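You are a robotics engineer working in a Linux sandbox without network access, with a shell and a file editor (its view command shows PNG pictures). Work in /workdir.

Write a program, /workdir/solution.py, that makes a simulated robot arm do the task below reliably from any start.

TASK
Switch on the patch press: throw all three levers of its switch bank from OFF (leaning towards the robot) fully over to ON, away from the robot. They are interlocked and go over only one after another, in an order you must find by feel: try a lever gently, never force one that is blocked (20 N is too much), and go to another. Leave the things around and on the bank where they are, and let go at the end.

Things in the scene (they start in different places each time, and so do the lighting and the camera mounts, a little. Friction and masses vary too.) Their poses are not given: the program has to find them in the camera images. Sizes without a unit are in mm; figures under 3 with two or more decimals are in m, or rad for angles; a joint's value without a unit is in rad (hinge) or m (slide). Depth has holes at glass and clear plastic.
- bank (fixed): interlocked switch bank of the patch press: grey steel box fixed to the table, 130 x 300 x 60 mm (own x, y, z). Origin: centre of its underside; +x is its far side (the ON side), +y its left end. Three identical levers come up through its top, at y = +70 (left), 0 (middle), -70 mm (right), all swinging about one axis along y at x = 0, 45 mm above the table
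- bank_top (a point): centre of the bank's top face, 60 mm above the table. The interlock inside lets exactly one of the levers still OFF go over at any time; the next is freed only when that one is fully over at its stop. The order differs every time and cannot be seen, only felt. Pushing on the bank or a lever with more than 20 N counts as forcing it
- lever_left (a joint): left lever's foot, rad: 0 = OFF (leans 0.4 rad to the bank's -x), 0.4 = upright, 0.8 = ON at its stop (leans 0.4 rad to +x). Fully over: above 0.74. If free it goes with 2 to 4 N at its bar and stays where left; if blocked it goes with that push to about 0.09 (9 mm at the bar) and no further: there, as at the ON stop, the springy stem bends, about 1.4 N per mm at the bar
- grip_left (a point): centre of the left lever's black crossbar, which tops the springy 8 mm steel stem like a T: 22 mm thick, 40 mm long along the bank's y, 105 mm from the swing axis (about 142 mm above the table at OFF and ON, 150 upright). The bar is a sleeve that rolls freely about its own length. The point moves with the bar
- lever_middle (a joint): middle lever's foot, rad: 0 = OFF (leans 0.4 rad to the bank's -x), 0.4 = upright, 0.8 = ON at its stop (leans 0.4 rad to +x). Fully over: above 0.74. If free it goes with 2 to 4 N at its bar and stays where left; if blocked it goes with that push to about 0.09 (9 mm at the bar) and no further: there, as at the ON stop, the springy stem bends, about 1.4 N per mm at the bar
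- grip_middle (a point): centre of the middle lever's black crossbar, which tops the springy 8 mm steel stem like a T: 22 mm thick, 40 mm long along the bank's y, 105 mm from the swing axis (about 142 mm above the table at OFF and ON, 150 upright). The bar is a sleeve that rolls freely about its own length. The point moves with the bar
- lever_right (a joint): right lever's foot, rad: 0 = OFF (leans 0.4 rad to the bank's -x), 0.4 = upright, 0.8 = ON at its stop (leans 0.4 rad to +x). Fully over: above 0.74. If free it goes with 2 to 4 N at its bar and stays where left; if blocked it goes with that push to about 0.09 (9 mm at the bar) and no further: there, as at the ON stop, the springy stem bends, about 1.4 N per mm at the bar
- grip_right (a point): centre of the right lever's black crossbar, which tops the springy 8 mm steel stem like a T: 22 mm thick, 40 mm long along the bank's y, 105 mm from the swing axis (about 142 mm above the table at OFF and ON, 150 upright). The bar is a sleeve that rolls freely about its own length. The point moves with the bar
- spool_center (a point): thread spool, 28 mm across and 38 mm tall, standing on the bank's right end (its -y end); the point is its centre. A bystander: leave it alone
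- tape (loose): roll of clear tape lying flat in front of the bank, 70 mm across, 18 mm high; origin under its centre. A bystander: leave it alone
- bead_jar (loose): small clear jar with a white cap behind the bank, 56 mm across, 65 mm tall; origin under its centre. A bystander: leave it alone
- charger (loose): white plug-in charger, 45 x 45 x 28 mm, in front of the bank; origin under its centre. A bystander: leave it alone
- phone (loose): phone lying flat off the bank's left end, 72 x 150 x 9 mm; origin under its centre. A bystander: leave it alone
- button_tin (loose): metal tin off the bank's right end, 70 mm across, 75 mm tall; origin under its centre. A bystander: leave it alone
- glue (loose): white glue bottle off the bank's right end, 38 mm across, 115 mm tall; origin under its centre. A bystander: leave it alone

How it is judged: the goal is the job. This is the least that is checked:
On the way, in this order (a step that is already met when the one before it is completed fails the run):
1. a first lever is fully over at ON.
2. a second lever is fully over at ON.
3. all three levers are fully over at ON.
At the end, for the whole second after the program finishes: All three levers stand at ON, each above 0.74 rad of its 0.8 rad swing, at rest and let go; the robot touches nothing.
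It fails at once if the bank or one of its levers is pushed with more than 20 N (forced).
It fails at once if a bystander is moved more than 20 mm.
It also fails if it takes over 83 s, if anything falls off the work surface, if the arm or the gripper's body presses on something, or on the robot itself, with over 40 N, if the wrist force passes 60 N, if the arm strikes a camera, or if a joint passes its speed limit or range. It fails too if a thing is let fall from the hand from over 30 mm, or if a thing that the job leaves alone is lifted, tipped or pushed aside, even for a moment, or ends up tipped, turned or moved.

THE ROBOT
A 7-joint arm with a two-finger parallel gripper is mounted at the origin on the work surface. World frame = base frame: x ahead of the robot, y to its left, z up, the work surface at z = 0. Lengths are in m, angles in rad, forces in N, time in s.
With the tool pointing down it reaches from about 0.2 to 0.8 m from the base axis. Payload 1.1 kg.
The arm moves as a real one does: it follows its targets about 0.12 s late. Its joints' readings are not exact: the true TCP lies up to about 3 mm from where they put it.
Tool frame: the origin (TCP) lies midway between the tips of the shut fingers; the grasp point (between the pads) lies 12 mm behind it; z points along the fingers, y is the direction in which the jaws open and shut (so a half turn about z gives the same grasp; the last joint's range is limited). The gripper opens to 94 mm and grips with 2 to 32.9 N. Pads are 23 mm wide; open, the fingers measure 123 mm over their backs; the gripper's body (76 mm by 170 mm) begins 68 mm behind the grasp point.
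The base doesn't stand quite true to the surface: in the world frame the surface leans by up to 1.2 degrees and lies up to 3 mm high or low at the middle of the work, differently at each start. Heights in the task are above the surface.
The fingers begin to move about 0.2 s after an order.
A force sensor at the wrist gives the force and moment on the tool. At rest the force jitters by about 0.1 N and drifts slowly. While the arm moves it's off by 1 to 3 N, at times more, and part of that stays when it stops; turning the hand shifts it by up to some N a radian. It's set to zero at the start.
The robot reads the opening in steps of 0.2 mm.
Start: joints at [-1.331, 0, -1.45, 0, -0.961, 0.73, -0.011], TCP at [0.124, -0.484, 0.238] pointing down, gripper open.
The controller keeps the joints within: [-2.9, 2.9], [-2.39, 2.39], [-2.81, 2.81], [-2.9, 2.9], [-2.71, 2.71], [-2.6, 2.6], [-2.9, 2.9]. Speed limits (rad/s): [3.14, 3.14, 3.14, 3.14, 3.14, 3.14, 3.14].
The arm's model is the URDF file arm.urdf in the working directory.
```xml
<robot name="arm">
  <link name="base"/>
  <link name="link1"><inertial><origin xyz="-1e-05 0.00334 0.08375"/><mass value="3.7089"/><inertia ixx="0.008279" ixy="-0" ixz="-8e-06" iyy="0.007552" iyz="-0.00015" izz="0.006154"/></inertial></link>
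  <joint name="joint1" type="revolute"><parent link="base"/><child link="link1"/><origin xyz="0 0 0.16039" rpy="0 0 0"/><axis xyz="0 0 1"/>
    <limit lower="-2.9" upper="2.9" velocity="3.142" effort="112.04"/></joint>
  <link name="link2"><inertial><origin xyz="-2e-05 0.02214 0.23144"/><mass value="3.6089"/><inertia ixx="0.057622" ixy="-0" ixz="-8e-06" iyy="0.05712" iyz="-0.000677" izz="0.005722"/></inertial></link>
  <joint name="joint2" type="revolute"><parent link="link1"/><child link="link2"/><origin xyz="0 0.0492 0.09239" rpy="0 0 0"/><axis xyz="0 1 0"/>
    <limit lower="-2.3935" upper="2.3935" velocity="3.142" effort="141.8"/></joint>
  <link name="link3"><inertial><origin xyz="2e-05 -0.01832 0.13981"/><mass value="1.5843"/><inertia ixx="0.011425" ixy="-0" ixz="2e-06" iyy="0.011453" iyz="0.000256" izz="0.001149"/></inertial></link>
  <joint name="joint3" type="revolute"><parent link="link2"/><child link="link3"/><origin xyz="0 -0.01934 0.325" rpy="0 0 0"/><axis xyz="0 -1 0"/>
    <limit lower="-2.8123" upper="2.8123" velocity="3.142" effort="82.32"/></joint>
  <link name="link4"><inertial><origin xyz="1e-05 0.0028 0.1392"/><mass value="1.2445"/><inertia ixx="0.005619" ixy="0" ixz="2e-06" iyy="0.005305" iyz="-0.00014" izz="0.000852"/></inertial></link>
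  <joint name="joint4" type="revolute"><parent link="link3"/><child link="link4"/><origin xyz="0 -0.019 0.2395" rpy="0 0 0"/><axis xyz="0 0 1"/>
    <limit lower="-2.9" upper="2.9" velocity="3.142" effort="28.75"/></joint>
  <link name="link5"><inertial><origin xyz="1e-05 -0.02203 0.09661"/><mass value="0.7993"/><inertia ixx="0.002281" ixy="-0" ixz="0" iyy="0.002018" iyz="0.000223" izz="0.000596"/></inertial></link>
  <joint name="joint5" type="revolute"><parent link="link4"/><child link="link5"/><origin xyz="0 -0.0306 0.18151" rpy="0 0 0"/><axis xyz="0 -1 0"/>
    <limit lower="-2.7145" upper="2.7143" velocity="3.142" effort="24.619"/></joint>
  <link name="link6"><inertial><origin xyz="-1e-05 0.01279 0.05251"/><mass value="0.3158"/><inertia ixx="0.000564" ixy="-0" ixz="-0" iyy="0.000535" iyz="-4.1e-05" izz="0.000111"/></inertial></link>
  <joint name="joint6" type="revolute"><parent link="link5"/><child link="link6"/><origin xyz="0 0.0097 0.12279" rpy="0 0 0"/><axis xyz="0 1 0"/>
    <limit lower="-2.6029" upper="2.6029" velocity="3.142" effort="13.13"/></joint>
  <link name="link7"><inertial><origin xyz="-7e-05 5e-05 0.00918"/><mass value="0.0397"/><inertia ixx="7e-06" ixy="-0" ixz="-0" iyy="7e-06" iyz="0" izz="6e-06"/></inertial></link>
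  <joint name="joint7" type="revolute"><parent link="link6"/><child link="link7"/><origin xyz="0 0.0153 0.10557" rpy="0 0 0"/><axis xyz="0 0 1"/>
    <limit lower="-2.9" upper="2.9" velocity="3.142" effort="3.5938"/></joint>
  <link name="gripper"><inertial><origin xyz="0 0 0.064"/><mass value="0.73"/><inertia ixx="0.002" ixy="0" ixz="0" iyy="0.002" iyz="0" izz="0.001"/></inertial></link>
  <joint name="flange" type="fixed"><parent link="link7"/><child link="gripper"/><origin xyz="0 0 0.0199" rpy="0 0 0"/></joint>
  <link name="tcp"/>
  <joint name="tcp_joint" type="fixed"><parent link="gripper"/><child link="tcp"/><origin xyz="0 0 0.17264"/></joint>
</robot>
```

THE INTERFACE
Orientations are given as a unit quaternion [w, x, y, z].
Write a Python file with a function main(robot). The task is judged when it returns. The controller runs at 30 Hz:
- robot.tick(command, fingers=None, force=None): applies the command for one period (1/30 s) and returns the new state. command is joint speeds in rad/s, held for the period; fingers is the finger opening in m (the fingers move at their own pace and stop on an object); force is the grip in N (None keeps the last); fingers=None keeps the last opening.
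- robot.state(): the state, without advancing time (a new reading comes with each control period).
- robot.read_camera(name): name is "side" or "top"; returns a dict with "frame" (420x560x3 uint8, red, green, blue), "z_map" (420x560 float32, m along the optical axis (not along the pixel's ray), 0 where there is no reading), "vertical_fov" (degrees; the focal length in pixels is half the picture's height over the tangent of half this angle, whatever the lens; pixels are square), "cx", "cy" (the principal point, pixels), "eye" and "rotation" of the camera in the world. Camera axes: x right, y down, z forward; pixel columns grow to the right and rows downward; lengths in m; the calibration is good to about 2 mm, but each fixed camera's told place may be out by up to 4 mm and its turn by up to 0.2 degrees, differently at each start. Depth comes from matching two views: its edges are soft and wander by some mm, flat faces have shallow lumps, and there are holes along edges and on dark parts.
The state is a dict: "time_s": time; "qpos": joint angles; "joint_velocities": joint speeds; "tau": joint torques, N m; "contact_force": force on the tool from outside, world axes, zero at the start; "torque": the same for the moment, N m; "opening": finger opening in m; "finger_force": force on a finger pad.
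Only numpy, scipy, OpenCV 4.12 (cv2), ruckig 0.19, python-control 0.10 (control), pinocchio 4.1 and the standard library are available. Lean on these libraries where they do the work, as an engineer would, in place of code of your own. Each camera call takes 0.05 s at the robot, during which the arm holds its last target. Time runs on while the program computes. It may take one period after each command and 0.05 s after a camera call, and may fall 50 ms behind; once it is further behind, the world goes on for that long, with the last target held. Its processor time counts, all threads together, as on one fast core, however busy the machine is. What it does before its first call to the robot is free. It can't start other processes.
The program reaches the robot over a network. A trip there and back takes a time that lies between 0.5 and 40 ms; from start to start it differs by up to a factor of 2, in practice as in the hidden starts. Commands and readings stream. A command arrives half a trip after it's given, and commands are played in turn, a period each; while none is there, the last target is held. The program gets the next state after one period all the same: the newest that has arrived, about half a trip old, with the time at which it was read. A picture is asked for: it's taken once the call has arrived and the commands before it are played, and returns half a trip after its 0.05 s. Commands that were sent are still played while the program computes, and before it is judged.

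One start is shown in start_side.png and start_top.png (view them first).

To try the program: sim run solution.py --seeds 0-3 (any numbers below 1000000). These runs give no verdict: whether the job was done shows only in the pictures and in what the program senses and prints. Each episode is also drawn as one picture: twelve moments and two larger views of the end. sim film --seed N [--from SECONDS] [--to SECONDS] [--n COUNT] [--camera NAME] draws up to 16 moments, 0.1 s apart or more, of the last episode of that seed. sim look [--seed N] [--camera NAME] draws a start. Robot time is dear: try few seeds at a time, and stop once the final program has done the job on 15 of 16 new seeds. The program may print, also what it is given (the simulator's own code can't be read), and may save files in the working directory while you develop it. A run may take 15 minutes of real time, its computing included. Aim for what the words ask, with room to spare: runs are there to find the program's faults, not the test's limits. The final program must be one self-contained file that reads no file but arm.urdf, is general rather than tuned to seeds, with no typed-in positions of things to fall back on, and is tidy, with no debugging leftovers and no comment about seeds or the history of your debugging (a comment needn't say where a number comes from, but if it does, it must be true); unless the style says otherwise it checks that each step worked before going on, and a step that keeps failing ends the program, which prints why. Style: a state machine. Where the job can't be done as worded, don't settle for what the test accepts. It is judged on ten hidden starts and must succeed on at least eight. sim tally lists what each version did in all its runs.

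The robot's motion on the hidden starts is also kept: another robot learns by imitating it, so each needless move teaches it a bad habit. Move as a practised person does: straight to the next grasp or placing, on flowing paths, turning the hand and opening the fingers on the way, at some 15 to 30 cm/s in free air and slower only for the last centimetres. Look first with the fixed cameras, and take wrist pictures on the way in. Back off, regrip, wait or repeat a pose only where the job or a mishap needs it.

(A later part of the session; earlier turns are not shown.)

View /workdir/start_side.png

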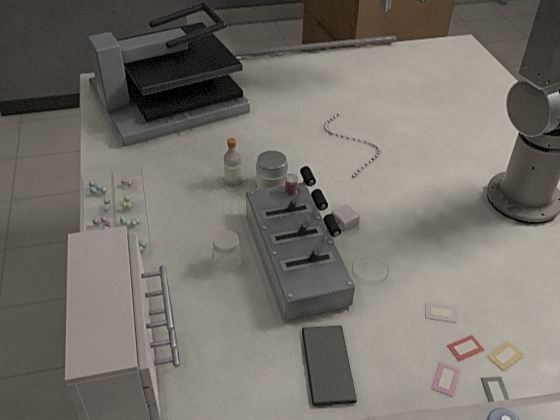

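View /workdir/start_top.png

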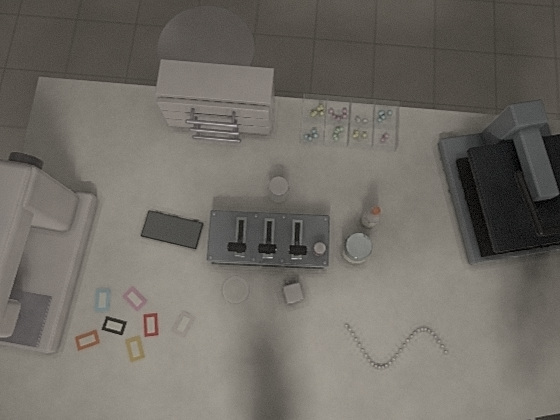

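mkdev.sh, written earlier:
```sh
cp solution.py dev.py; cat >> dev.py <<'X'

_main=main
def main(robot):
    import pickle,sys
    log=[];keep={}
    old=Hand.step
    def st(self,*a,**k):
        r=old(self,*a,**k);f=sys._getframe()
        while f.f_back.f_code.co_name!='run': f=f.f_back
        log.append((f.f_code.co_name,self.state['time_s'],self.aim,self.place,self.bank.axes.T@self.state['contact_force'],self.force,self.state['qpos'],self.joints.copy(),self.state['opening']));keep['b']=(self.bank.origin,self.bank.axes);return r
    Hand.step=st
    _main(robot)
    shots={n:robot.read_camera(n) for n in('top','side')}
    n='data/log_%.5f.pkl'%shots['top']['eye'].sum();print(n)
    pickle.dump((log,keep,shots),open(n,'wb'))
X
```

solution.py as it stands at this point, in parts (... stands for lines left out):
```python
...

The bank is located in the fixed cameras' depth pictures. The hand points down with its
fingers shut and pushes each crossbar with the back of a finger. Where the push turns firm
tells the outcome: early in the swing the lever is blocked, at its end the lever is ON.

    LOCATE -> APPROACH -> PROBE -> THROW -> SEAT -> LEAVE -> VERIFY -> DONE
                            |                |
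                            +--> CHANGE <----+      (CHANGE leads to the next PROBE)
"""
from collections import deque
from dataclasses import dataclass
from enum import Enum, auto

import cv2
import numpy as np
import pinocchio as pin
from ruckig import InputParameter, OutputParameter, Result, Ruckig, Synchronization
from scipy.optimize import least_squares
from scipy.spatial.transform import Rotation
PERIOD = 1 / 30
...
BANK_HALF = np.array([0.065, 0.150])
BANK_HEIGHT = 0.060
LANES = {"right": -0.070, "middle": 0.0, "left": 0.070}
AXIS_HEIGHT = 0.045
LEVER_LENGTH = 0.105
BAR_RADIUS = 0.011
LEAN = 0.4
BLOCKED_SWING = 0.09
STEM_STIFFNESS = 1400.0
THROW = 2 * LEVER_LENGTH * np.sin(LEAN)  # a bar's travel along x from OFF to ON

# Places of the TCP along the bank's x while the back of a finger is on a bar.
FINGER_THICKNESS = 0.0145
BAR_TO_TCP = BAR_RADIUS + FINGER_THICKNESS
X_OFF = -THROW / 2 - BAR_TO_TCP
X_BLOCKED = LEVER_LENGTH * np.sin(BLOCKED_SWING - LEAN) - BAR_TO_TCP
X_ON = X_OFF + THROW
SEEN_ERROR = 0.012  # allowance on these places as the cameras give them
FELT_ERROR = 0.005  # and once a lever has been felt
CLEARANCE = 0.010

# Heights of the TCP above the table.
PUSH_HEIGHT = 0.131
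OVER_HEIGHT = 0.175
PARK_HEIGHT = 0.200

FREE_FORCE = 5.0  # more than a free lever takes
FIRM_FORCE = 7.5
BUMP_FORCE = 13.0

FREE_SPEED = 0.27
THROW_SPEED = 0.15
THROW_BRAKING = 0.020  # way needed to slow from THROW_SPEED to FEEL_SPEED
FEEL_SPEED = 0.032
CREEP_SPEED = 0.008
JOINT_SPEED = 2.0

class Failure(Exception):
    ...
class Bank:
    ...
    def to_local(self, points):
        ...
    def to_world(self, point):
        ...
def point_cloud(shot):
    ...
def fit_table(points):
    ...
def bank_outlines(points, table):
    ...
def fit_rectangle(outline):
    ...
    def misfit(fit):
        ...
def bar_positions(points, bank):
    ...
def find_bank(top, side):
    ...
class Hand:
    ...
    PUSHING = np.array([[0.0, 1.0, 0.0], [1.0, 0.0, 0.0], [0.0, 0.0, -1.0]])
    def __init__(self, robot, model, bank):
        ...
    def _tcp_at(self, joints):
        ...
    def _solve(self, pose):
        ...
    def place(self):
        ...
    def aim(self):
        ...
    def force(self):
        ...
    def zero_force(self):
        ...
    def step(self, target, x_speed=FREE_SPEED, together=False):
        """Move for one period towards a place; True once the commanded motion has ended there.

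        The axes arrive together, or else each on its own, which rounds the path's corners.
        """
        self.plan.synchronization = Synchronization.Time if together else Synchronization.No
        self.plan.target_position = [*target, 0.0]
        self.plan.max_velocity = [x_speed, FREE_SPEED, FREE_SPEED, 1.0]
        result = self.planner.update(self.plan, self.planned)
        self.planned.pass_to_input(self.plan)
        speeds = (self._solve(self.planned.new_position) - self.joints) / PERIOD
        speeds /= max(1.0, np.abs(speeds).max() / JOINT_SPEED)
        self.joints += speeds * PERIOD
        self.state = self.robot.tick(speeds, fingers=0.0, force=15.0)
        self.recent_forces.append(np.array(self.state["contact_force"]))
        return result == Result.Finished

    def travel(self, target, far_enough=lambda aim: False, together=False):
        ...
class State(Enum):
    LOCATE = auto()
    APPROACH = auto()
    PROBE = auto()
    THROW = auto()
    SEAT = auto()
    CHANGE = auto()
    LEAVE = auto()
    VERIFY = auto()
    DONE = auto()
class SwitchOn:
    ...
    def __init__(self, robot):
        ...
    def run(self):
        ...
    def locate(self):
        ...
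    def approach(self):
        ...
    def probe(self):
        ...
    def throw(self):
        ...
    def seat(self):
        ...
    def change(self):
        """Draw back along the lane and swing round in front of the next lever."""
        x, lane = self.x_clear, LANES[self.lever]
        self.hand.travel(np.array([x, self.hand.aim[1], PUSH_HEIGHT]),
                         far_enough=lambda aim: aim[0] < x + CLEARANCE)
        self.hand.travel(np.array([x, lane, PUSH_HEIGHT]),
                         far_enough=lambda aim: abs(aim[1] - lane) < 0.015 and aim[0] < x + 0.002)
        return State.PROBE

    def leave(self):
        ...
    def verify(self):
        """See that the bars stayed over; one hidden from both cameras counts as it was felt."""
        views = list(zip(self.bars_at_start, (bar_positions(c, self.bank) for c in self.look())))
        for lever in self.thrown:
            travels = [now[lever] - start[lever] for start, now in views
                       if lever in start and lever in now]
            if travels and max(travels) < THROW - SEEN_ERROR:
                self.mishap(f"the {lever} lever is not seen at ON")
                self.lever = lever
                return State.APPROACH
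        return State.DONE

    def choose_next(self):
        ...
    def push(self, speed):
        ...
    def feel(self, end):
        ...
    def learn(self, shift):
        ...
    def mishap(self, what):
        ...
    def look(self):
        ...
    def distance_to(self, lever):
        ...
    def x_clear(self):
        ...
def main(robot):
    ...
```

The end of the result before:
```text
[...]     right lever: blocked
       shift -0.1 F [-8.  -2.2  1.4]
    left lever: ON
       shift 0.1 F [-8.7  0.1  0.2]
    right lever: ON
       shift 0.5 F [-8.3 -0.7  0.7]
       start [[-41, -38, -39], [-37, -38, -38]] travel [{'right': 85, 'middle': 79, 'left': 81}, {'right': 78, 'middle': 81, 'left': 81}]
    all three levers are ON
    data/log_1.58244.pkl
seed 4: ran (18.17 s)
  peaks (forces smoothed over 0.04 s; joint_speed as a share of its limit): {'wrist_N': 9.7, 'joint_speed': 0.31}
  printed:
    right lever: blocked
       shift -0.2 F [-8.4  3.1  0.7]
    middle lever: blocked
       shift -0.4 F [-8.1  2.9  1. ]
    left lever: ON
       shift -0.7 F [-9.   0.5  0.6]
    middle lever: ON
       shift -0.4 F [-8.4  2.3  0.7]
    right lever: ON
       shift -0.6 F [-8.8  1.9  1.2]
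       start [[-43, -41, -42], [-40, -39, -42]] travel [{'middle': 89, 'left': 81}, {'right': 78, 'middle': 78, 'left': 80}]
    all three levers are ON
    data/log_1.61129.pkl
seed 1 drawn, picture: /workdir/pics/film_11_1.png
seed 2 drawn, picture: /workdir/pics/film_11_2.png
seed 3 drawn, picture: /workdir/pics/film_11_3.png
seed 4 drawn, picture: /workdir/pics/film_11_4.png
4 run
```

```bash
cd /workdir; cat > pl2.py <<'E'
import pickle,sys,numpy as np,cv2
rows=[]
for fn in sys.argv[1:]:
    log,keep,shots=pickle.load(open(fn,'rb'))
    t=np.array([l[1] for l in log]);aim,pl,F,f=[np.array([l[i] for l in log]) for i in(2,3,4,5)]
    A=np.full((420,420,3),255,'u1');B=np.full((420,1300,3),255,'u1')
    def line(I,x,y,c): cv2.polylines(I,[np.int32(np.c_[x,y])],False,c,1,cv2.LINE_AA)
    for y in(-.07,0,.07): cv2.rectangle(A,(int(250-(y+.02)*1600),int(100+.03*1600)),(int(250-(y-.02)*1600),int(100+.052*1600)),(0,0,0),1)
    line(A,250-aim[:,1]*1600,100-aim[:,0]*1600,(200,200,200));line(A,250-pl[:,1]*1600,100-pl[:,0]*1600,(0,0,255))
    v=np.linalg.norm(np.gradient(pl,t,axis=0),axis=1);X=t*62
    line(B,X,200-v*600,(255,0,0));
    for k in(0,5,7.5,10): line(B,[0,1300],[390-k*16]*2,(210,210,210))
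    line(B,[0,1300],[200,200],(210,210,210))
    line(B,X,390+f[:,0]*16,(0,0,255));line(B,X,390-abs(f[:,1])*16,(0,170,0))
    rows.append(np.hstack([A,B]));print(np.diff(t).max(),pl[:,2].min(),np.round(log[-1][6],2),np.abs(np.array([l[6] for l in log])).max(0).round(2))
cv2.imwrite('a.png',np.vstack(rows))
E
python3 pl2.py data/log_1.62035.pkl data/log_1.60171.pkl data/log_1.58244.pkl
```

View /workdir/a.png

View /workdir/pics/film_11_2.png

```text
0.03340000000000032 0.130070773994411 [ 0.19  0.1  -1.43  0.   -0.93  0.69  1.4 ] [1.33 0.33 1.79 0.02 1.04 0.73 1.53]
0.03340000000000032 0.1296640291283334 [-0.11 -0.04 -1.58  0.01 -0.92  0.67  1.79] [1.33 0.33 1.86 0.02 1.03 0.73 1.95]
0.03340000000000032 0.12956178777318259 [-0.3  -0.05 -1.61  0.01 -0.91  0.66  1.2 ] [1.34 0.28 1.92 0.02 1.01 0.73 1.5 ]
```

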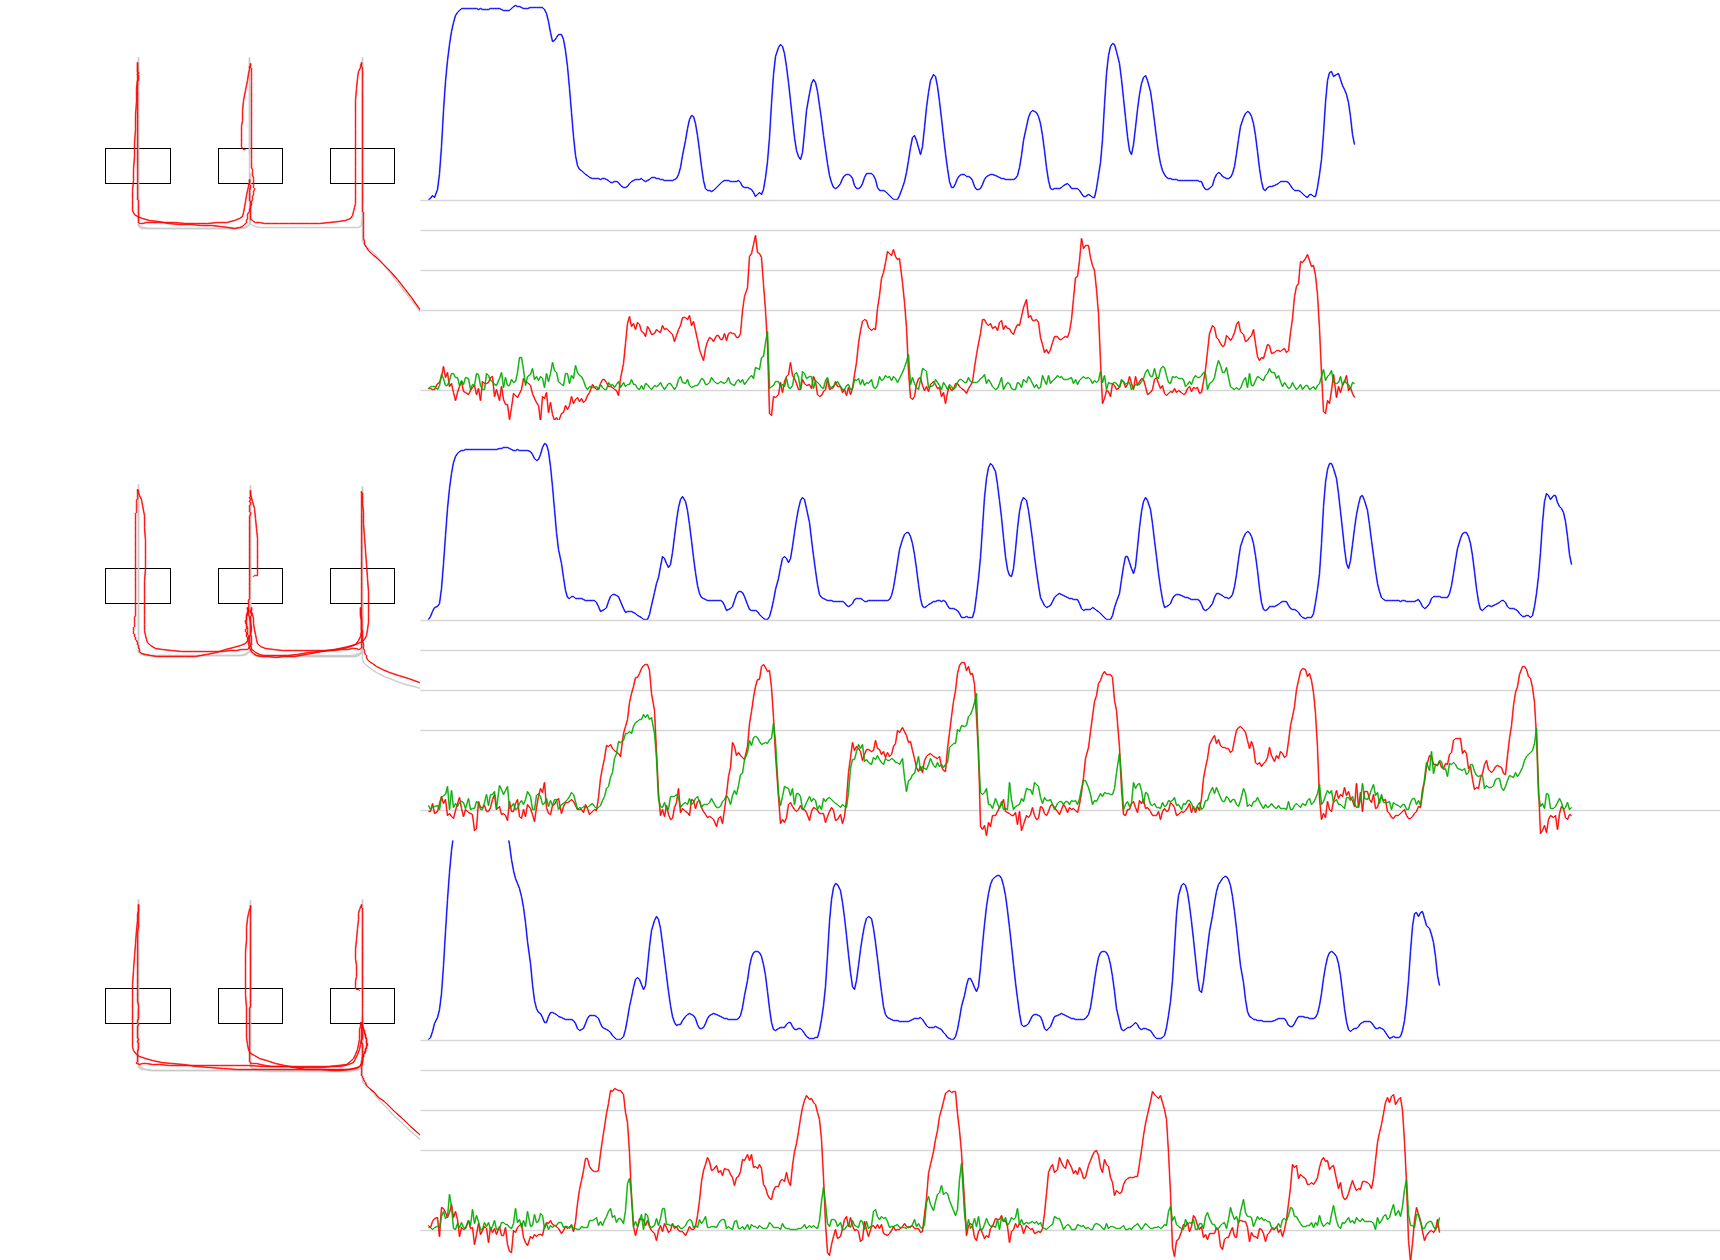

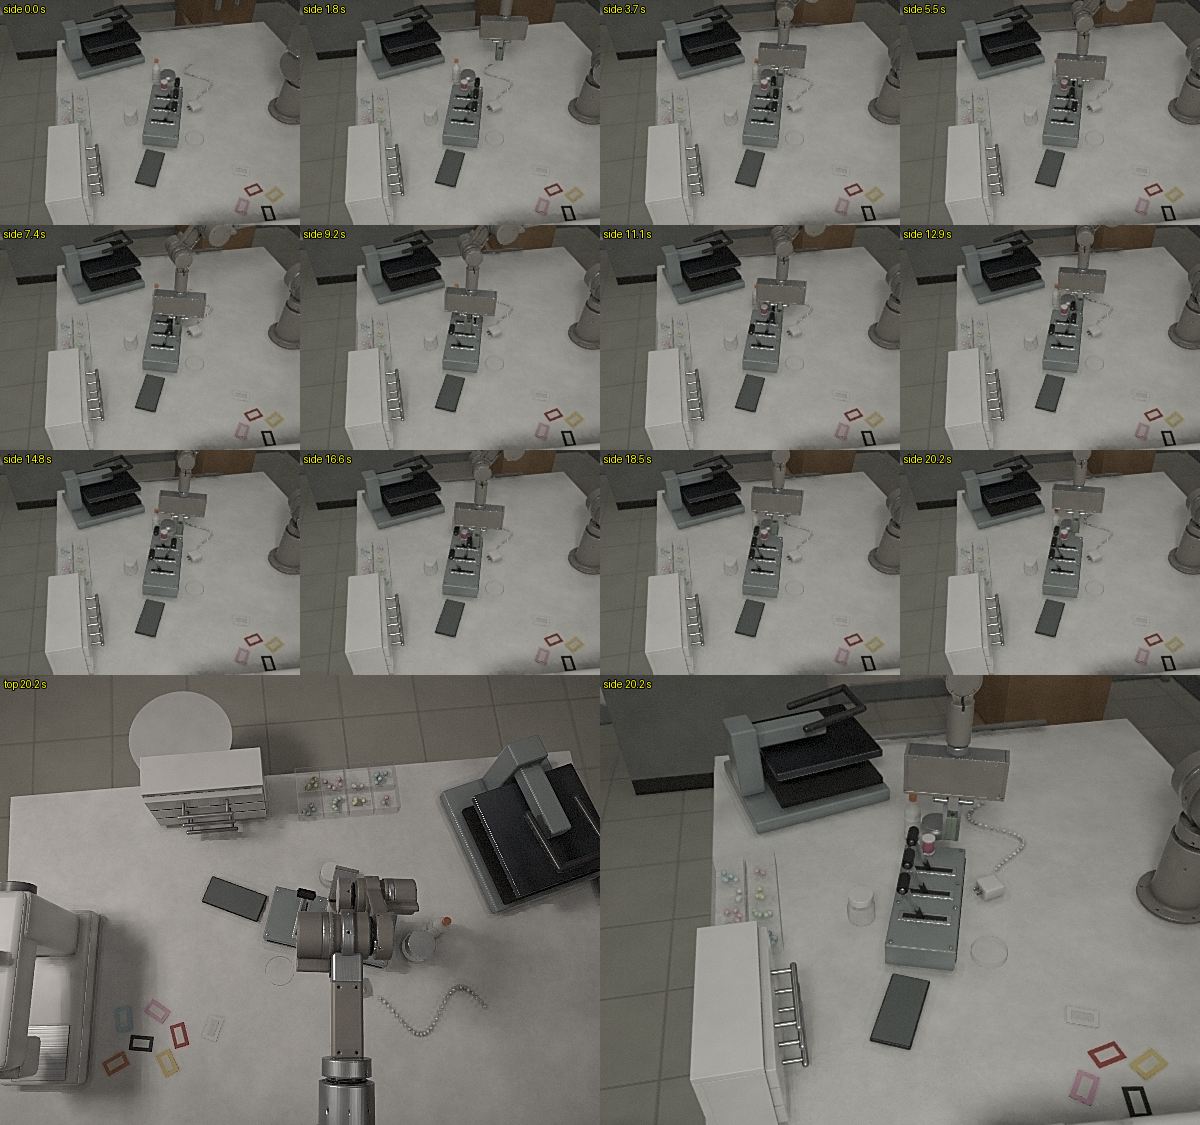

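```bash
cd /workdir; cat > edit2.py <<'E'
s=open('solution.py').read()
def rep(a,b):
    global s
    assert s.count(a)==1,a
    s=s.replace(a,b)
rep('''        self.plan.max_velocity = [x_speed, FREE_SPEED, FREE_SPEED, 1.0]
''','''        limits = np.array([x_speed, FREE_SPEED, FREE_SPEED])
        if together:  # the limit then holds along the path rather than along each axis
            way = np.abs(target - self.aim) + 1e-6
            limits *= way.max() / np.linalg.norm(way)
        self.plan.max_velocity = [*limits, 1.0]
''')
rep('aim[0] < x + CLEARANCE)','aim[0] < x + 0.022)')
rep('abs(aim[1] - lane) < 0.015 and','abs(aim[1] - lane) < 0.022 and')
rep('FREE_SPEED = 0.27','FREE_SPEED = 0.28')
open('solution.py','w').write(s)
E
python3 edit2.py; sh mkdev.sh; cp dev.py fault.py; cat >> fault.py <<'E'

_seat=SwitchOn.seat;_ver=SwitchOn.verify
def seat(self):
    if not hasattr(self,'f1'):
        self.f1=1;print('INJECT: left short of stop');self.thrown.append(self.lever);self.blocked.clear();return self.choose_next()
    return _seat(self)
def ver(self):
    if not hasattr(self,'f2'):
        self.f2=1;self.mishap('INJECT: not seen');self.lever=self.thrown[0];return State.APPROACH
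    return _ver(self)
SwitchOn.seat=seat;SwitchOn.verify=ver
E
sim run fault.py --seeds 5; python3 pl2.py $(ls -t data/log*|head -1)
```

View /workdir/a.png

```text
seed 5: ran (31.77 s)
  peaks (forces smoothed over 0.04 s; joint_speed as a share of its limit): {'wrist_N': 10.94, 'joint_speed': 0.28}
  printed:
    INJECT: left short of stop
    middle lever: blocked
       shift -0.0 F [-8.4  5.5  0.4]
    left lever: blocked
       shift 1.0 F [-8.7  3.1  1. ]
    all levers still OFF feel blocked: trying again
    right lever: ON
       shift -1.0 F [-8.1  0.3  0.1]
    middle lever: blocked
       shift -0.4 F [-8.1  4.7  0.7]
    left lever: ON
       shift 0.5 F [-8.2  1.7  0.8]
    middle lever: ON
       shift -0.7 F [-8.9  0.2  0.4]
    INJECT: not seen: trying again
       start [[-43, -40, -40], [-41, -40, -40]] travel [{'right': 84, 'left': 82}, {'right': 82, 'middle': 81, 'left': 83}]
    right lever: ON
       shift -1.4 F [-9.   0.4  0.8]
       start [[-43, -40, -40], [-41, -40, -40]] travel [{'middle': 85, 'left': 78}, {'right': 82, 'middle': 81, 'left': 83}]
    all three levers are ON
    data/log_1.58445.pkl
seed 5 drawn, picture: /workdir/pics/film_12_5.png
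1 run
0.14170000000000016 0.12824528656723527 [-0.02  0.11 -1.43  0.02 -0.93  0.67  1.72] [1.33 0.41 1.81 0.02 1.04 0.74 1.99]
```

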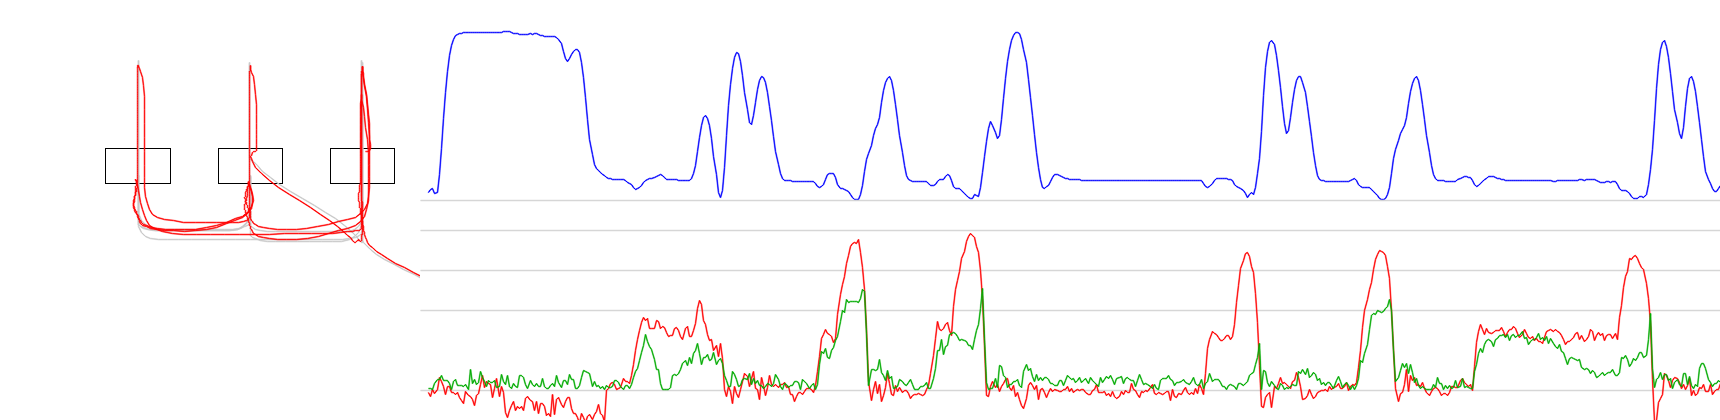

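```bash
cd /workdir; python3 - <<'E'
s=open('solution.py').read()
s=s.replace('''(CHANGE leads to the next PROBE)
''','''(CHANGE leads to the next PROBE)

A step that goes wrong is tried again slowly; the third mishap ends the program.
''')
s=s.replace('THROW = 2 *','BAR_TRAVEL = 2 *').replace("# a bar's travel along x from OFF to ON","# along x, from OFF to ON").replace('THROW / 2','BAR_TRAVEL / 2').replace('X_OFF + THROW\n','X_OFF + BAR_TRAVEL\n').replace('< THROW - SEEN','< BAR_TRAVEL - SEEN')
s=s.replace('FREE_FORCE = 5.0  # more than a free lever takes','FREE_FORCE = 5.0  # the push slows down above this')
open('solution.py','w').write(s)
E
sed -n 1,62p solution.py; grep -n "THROW\b" solution.py; sim run solution.py --seeds 100-107
```

```text
"""Throw the three interlocked levers of the switch bank, finding their order by feel.

The bank is located in the fixed cameras' depth pictures. The hand points down with its
fingers shut and pushes each crossbar with the back of a finger. Where the push turns firm
tells the outcome: early in the swing the lever is blocked, at its end the lever is ON.

    LOCATE -> APPROACH -> PROBE -> THROW -> SEAT -> LEAVE -> VERIFY -> DONE
                            |                |
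                            +--> CHANGE <----+      (CHANGE leads to the next PROBE)

A step that goes wrong is tried again slowly; the third mishap ends the program.
"""
from collections import deque
from dataclasses import dataclass
from enum import Enum, auto

import cv2
import numpy as np
import pinocchio as pin
from ruckig import InputParameter, OutputParameter, Result, Ruckig, Synchronization
from scipy.optimize import least_squares
from scipy.spatial.transform import Rotation

PERIOD = 1 / 30

# The bank, in its own frame (m, rad, N).
BANK_HALF = np.array([0.065, 0.150])
BANK_HEIGHT = 0.060
LANES = {"right": -0.070, "middle": 0.0, "left": 0.070}
AXIS_HEIGHT = 0.045
LEVER_LENGTH = 0.105
BAR_RADIUS = 0.011
LEAN = 0.4
BLOCKED_SWING = 0.09
STEM_STIFFNESS = 1400.0
BAR_TRAVEL = 2 * LEVER_LENGTH * np.sin(LEAN)  # along x, from OFF to ON

# Places of the TCP along the bank's x while the back of a finger is on a bar.
FINGER_THICKNESS = 0.0145
BAR_TO_TCP = BAR_RADIUS + FINGER_THICKNESS
X_OFF = -BAR_TRAVEL / 2 - BAR_TO_TCP
X_BLOCKED = LEVER_LENGTH * np.sin(BLOCKED_SWING - LEAN) - BAR_TO_TCP
X_ON = X_OFF + BAR_TRAVEL
SEEN_ERROR = 0.012  # allowance on these places as the cameras give them
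FELT_ERROR = 0.005  # and once a lever has been felt
CLEARANCE = 0.010

# Heights of the TCP above the table.
PUSH_HEIGHT = 0.131
OVER_HEIGHT = 0.175
PARK_HEIGHT = 0.200

FREE_FORCE = 5.0  # the push slows down above this
FIRM_FORCE = 7.5
BUMP_FORCE = 13.0

FREE_SPEED = 0.28
THROW_SPEED = 0.15
THROW_BRAKING = 0.020  # way needed to slow from THROW_SPEED to FEEL_SPEED
FEEL_SPEED = 0.032
CREEP_SPEED = 0.008
JOINT_SPEED = 2.0
7:    LOCATE -> APPROACH -> PROBE -> THROW -> SEAT -> LEAVE -> VERIFY -> DONE
261:    THROW = auto()
284:                 State.THROW: self.throw, State.SEAT: self.seat, State.CHANGE: self.change,
326:            return State.SEAT if self.mishaps else State.THROW  # no brisk moves after a mishap
seed 100: ran (16.15 s)
  peaks (forces smoothed over 0.04 s; joint_speed as a share of its limit): {'wrist_N': 10.91, 'joint_speed': 0.31}
  printed:
    right lever: ON
    middle lever: blocked
    left lever: ON
    middle lever: ON
    all three levers are ON
seed 101: ran (15.98 s)
  peaks (forces smoothed over 0.04 s; joint_speed as a share of its limit): {'wrist_N': 9.28, 'joint_speed': 0.25}
  printed:
    right lever: ON
    middle lever: blocked
    left lever: ON
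    middle lever: ON
    all three levers are ON
seed 102: ran (15.82 s)
  peaks (forces smoothed over 0.04 s; joint_speed as a share of its limit): {'wrist_N': 9.14, 'joint_speed': 0.3}
  printed:
    right lever: blocked
    middle lever: ON
    right lever: ON
    left lever: ON
    all three levers are ON
seed 103: ran (15.65 s)
  peaks (forces smoothed over 0.04 s; joint_speed as a share of its limit): {'wrist_N': 9.64, 'joint_speed': 0.24}
  printed:
    right lever: ON
    middle lever: blocked
    left lever: ON
    middle lever: ON
    all three levers are ON
seed 104: ran (16.46 s)
  peaks (forces smoothed over 0.04 s; joint_speed as a share of its limit): {'wrist_N': 10.74, 'joint_speed': 0.3}
  printed:
    right lever: blocked
    middle lever: ON
    right lever: ON
    left lever: ON
    all three levers are ON
seed 105: ran (14.52 s)
  peaks (forces smoothed over 0.04 s; joint_speed as a share of its limit): {'wrist_N': 9.57, 'joint_speed': 0.27}
  printed:
    right lever: ON
    middle lever: ON
    left lever: ON
    all three levers are ON
seed 106: ran (15.75 s)
  peaks (forces smoothed over 0.04 s; joint_speed as a share of its limit): {'wrist_N': 9.12, 'joint_speed': 0.26}
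  printed:
    right lever: blocked
    middle lever: ON
    right lever: ON
    left lever: ON
    all three levers are ON
seed 107: ran (14.16 s)
  peaks (forces smoothed over 0.04 s; joint_speed as a share of its limit): {'wrist_N': 9.88, 'joint_speed': 0.24}
  printed:
    right lever: ON
    middle lever: ON
    left lever: ON
    all three levers are ON
seed 100 drawn, picture: /workdir/pics/film_20_100.png
seed 101 drawn, picture: /workdir/pics/film_20_101.png
seed 102 drawn, picture: /workdir/pics/film_20_102.png
seed 103 drawn, picture: /workdir/pics/film_20_103.png
seed 104 drawn, picture: /workdir/pics/film_20_104.png
seed 105 drawn, picture: /workdir/pics/film_20_105.png
seed 106 drawn, picture: /workdir/pics/film_20_106.png
seed 107 drawn, picture: /workdir/pics/film_20_107.png
8 run
```

```bash
cd /workdir; sed -i '/^AXIS_HEIGHT/d' solution.py; grep -c AXIS_HEIGHT solution.py; sim run solution.py --seeds 108-115 | grep -v drawn; sim tally; python3 - <<'E'
import cv2,glob,numpy as np
for k,rng in (('a',range(100,108)),('b',range(108,116))):
    T=[]
    for s in rng:
        im=cv2.imread(glob.glob(f'pics/film_*_{s}.png')[0])
        a=cv2.resize(im[0:225,0:300],(600,450),interpolation=cv2.INTER_CUBIC)[70:430,130:450];b=im[675:,600:][70:430,130:450]
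        T.append(np.hstack([a,b]))
    T.append(T[0]*0)
    cv2.imwrite(k+'.png',np.vstack([np.hstack(T[i:i+3]) for i in(0,3,6)]))
E
```

View /workdir/a.png

View /workdir/b.png

```text
0
seed 108: ran (14.39 s)
  peaks (forces smoothed over 0.04 s; joint_speed as a share of its limit): {'wrist_N': 9.54, 'joint_speed': 0.27}
  printed:
    right lever: ON
    middle lever: ON
    left lever: ON
    all three levers are ON
seed 109: ran (16.39 s)
  peaks (forces smoothed over 0.04 s; joint_speed as a share of its limit): {'wrist_N': 10.98, 'joint_speed': 0.3}
  printed:
    right lever: ON
    middle lever: blocked
    left lever: ON
    middle lever: ON
    all three levers are ON
seed 110: ran (19.82 s)
  peaks (forces smoothed over 0.04 s; joint_speed as a share of its limit): {'wrist_N': 9.83, 'joint_speed': 0.26}
  printed:
    right lever: blocked
    middle lever: blocked
    left lever: ON
    middle lever: blocked
    right lever: ON
    middle lever: ON
    all three levers are ON
seed 111: ran (13.62 s)
  peaks (forces smoothed over 0.04 s; joint_speed as a share of its limit): {'wrist_N': 9.4, 'joint_speed': 0.23}
  printed:
    right lever: ON
    middle lever: ON
    left lever: ON
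    all three levers are ON
seed 112: ran (14.59 s)
  peaks (forces smoothed over 0.04 s; joint_speed as a share of its limit): {'wrist_N': 10.47, 'joint_speed': 0.37}
  printed:
    right lever: ON
    middle lever: ON
    left lever: ON
    all three levers are ON
seed 113: ran (19.02 s)
  peaks (forces smoothed over 0.04 s; joint_speed as a share of its limit): {'wrist_N': 10.42, 'joint_speed': 0.25}
  printed:
    right lever: blocked
    middle lever: blocked
    left lever: ON
    middle lever: blocked
    right lever: ON
    middle lever: ON
    all three levers are ON
seed 114: ran (19.29 s)
  peaks (forces smoothed over 0.04 s; joint_speed as a share of its limit): {'wrist_N': 11.26, 'joint_speed': 0.24}
  printed:
    right lever: blocked
    middle lever: blocked
    left lever: ON
    middle lever: blocked
    right lever: ON
    middle lever: ON
    all three levers are ON
seed 115: ran (14.22 s)
  peaks (forces smoothed over 0.04 s; joint_speed as a share of its limit): {'wrist_N': 8.81, 'joint_speed': 0.24}
  printed:
    right lever: ON
    middle lever: ON
    left lever: ON
    all three levers are ON
8 run
version 1, grab.py: 6 runs, on seeds 0-5; peak wrist force 0 N, highest fall 0 mm, largest shift of a thing to be left alone 0 mm
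version 2, dev.py: 1 runs, on seeds 0; peak wrist force 9 N, highest fall 0 mm, largest shift of a thing to be left alone 0 mm
version 3, dev.py: 4 runs, on seeds 1-4; peak wrist force 11 N, highest fall 0 mm, largest shift of a thing to be left alone 0 mm
version 4, fault.py: 1 runs, on seeds 5; peak wrist force 11 N, highest fall 0 mm, largest shift of a thing to be left alone 0 mm
version 5, solution.py: 8 runs, on seeds 100-107; peak wrist force 11 N, highest fall 0 mm, largest shift of a thing to be left alone 0 mm
version 6, solution.py as it stands: 8 runs, on seeds 108-115; peak wrist force 11 N, highest fall 0 mm, largest shift of a thing to be left alone 0 mm
```

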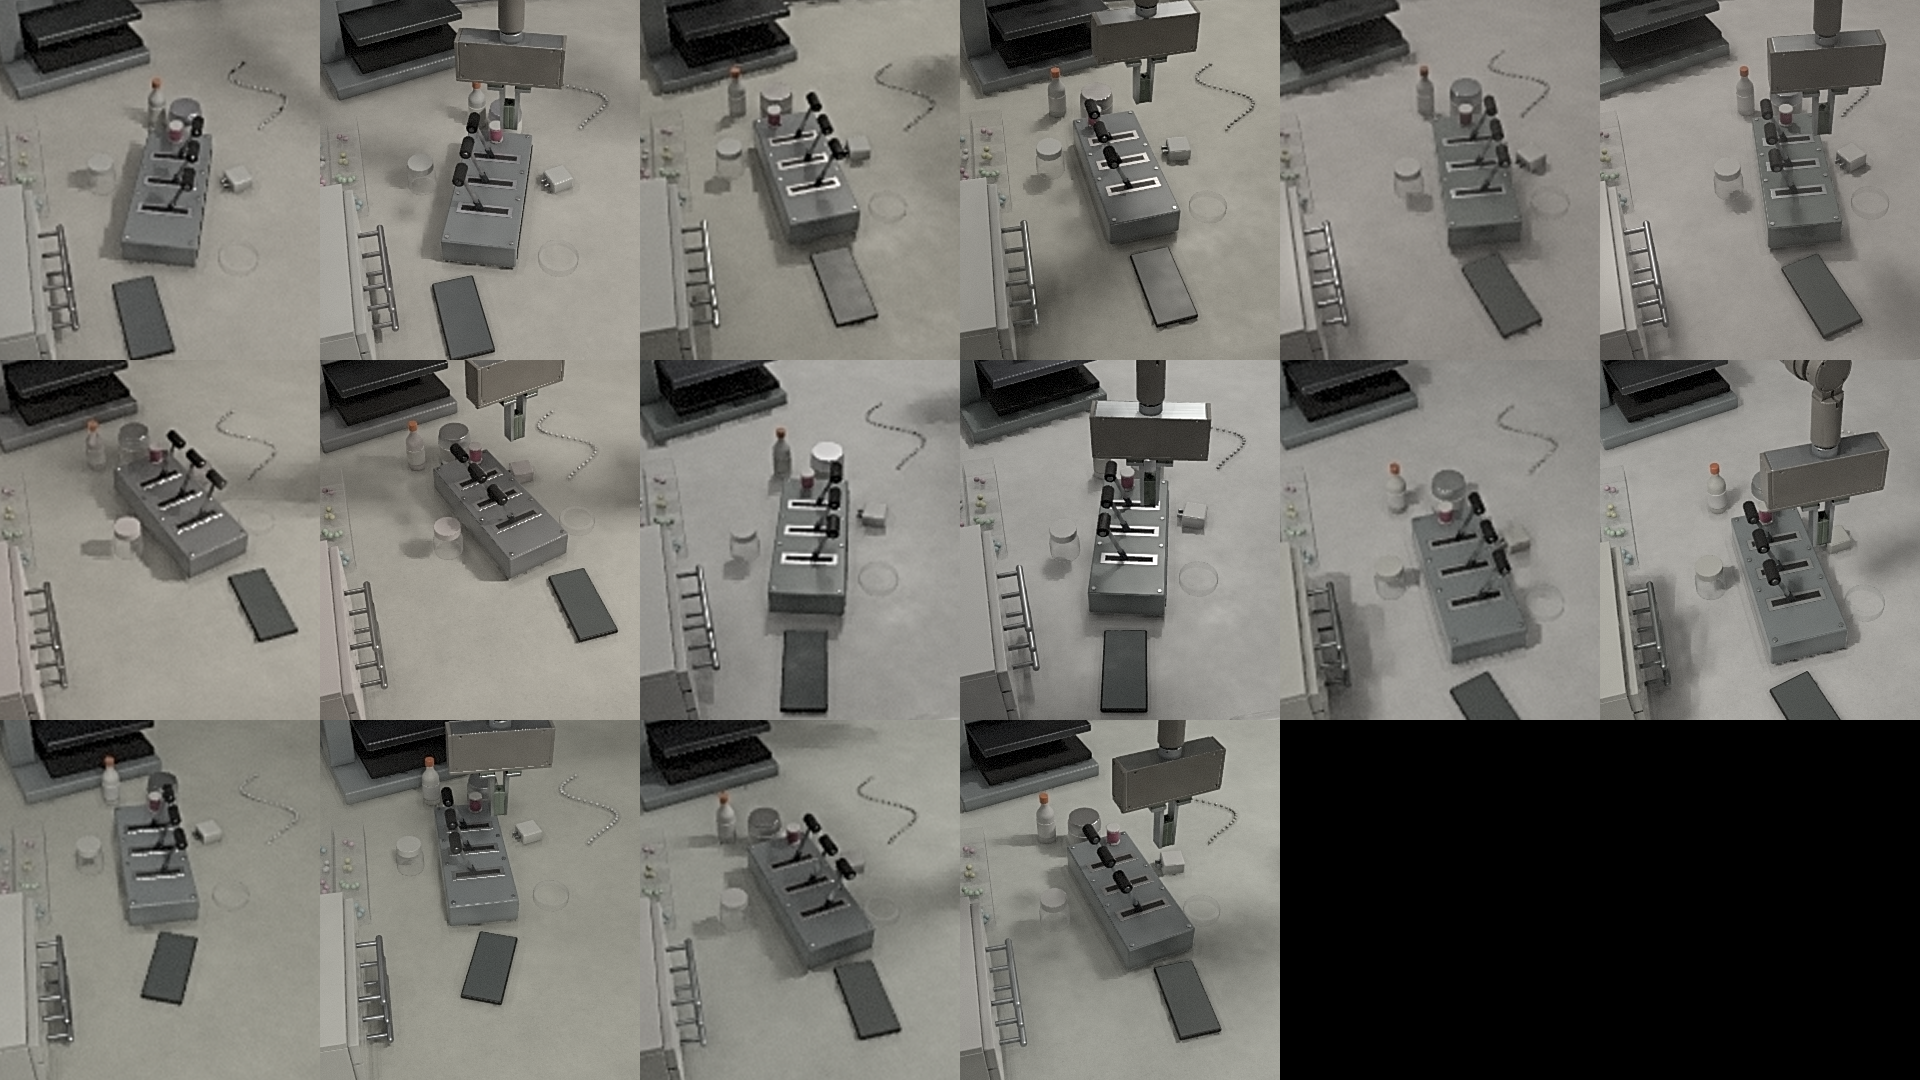

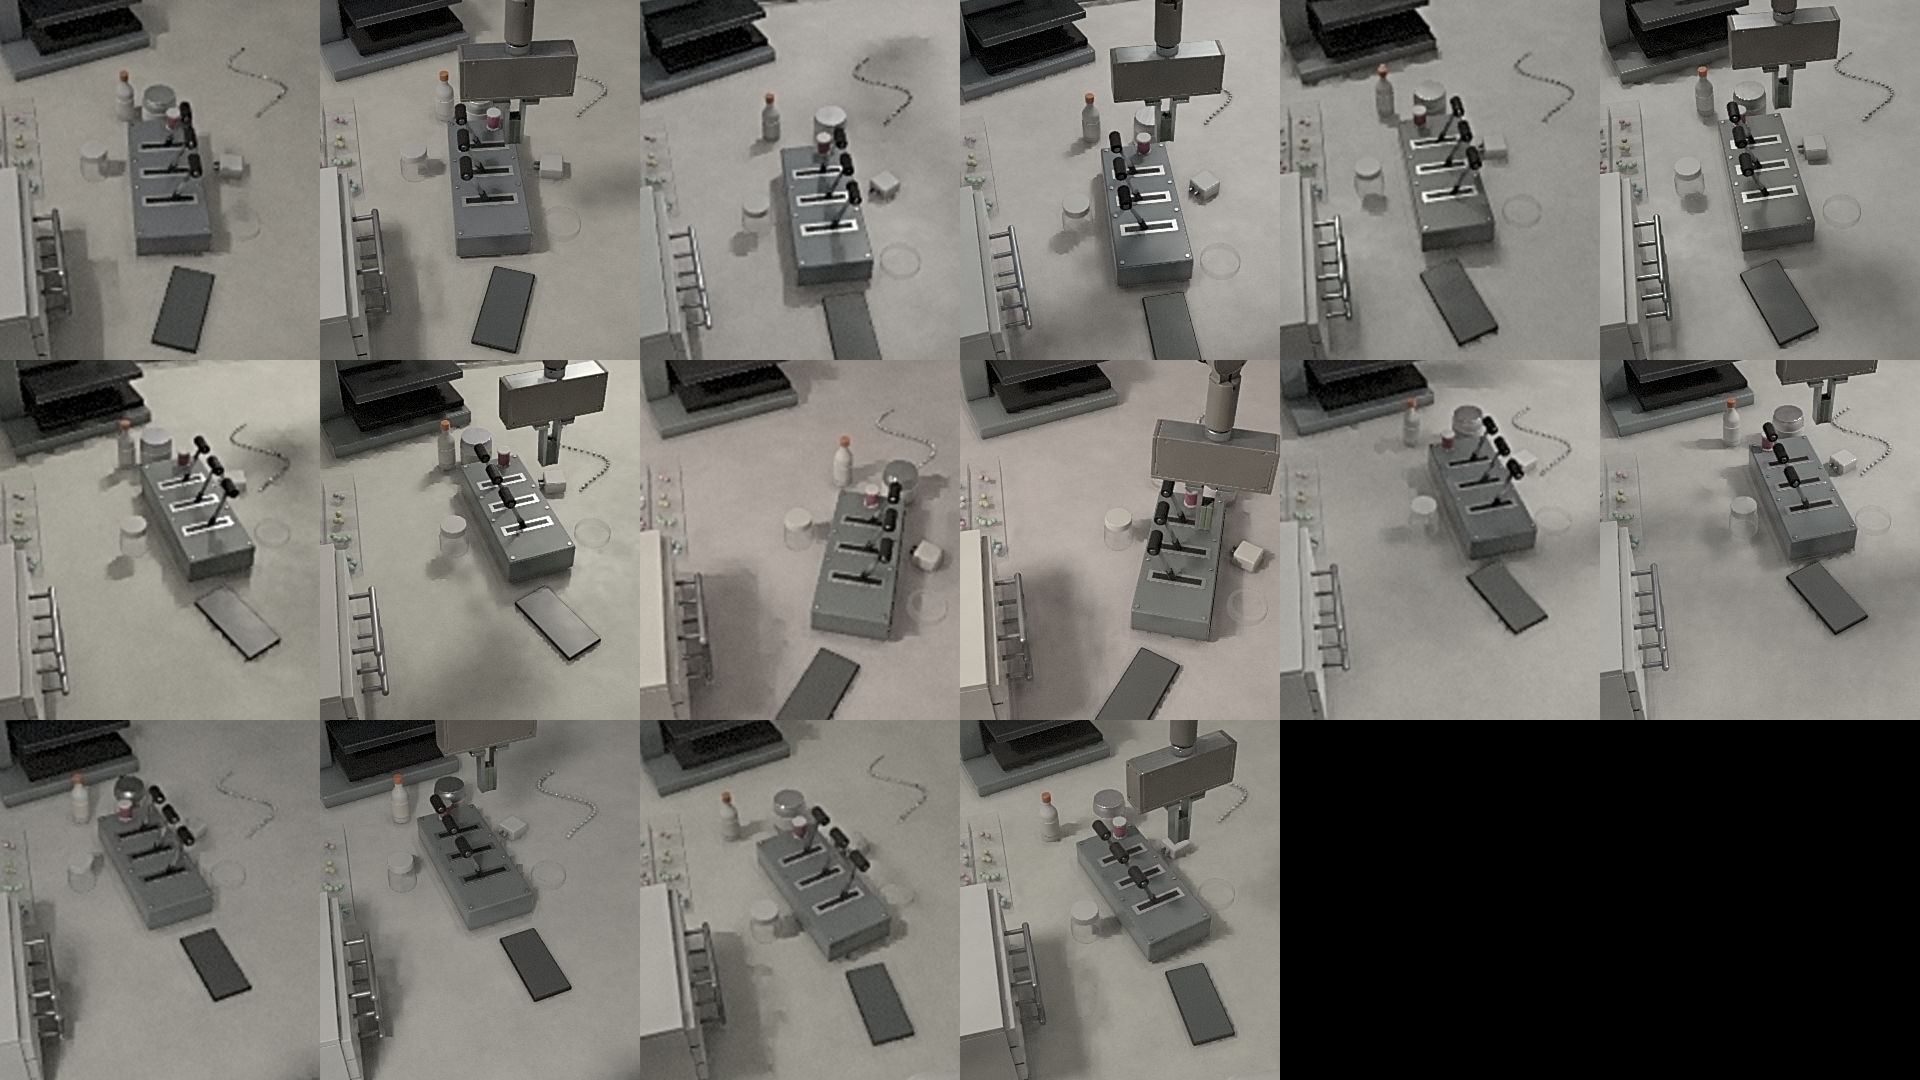

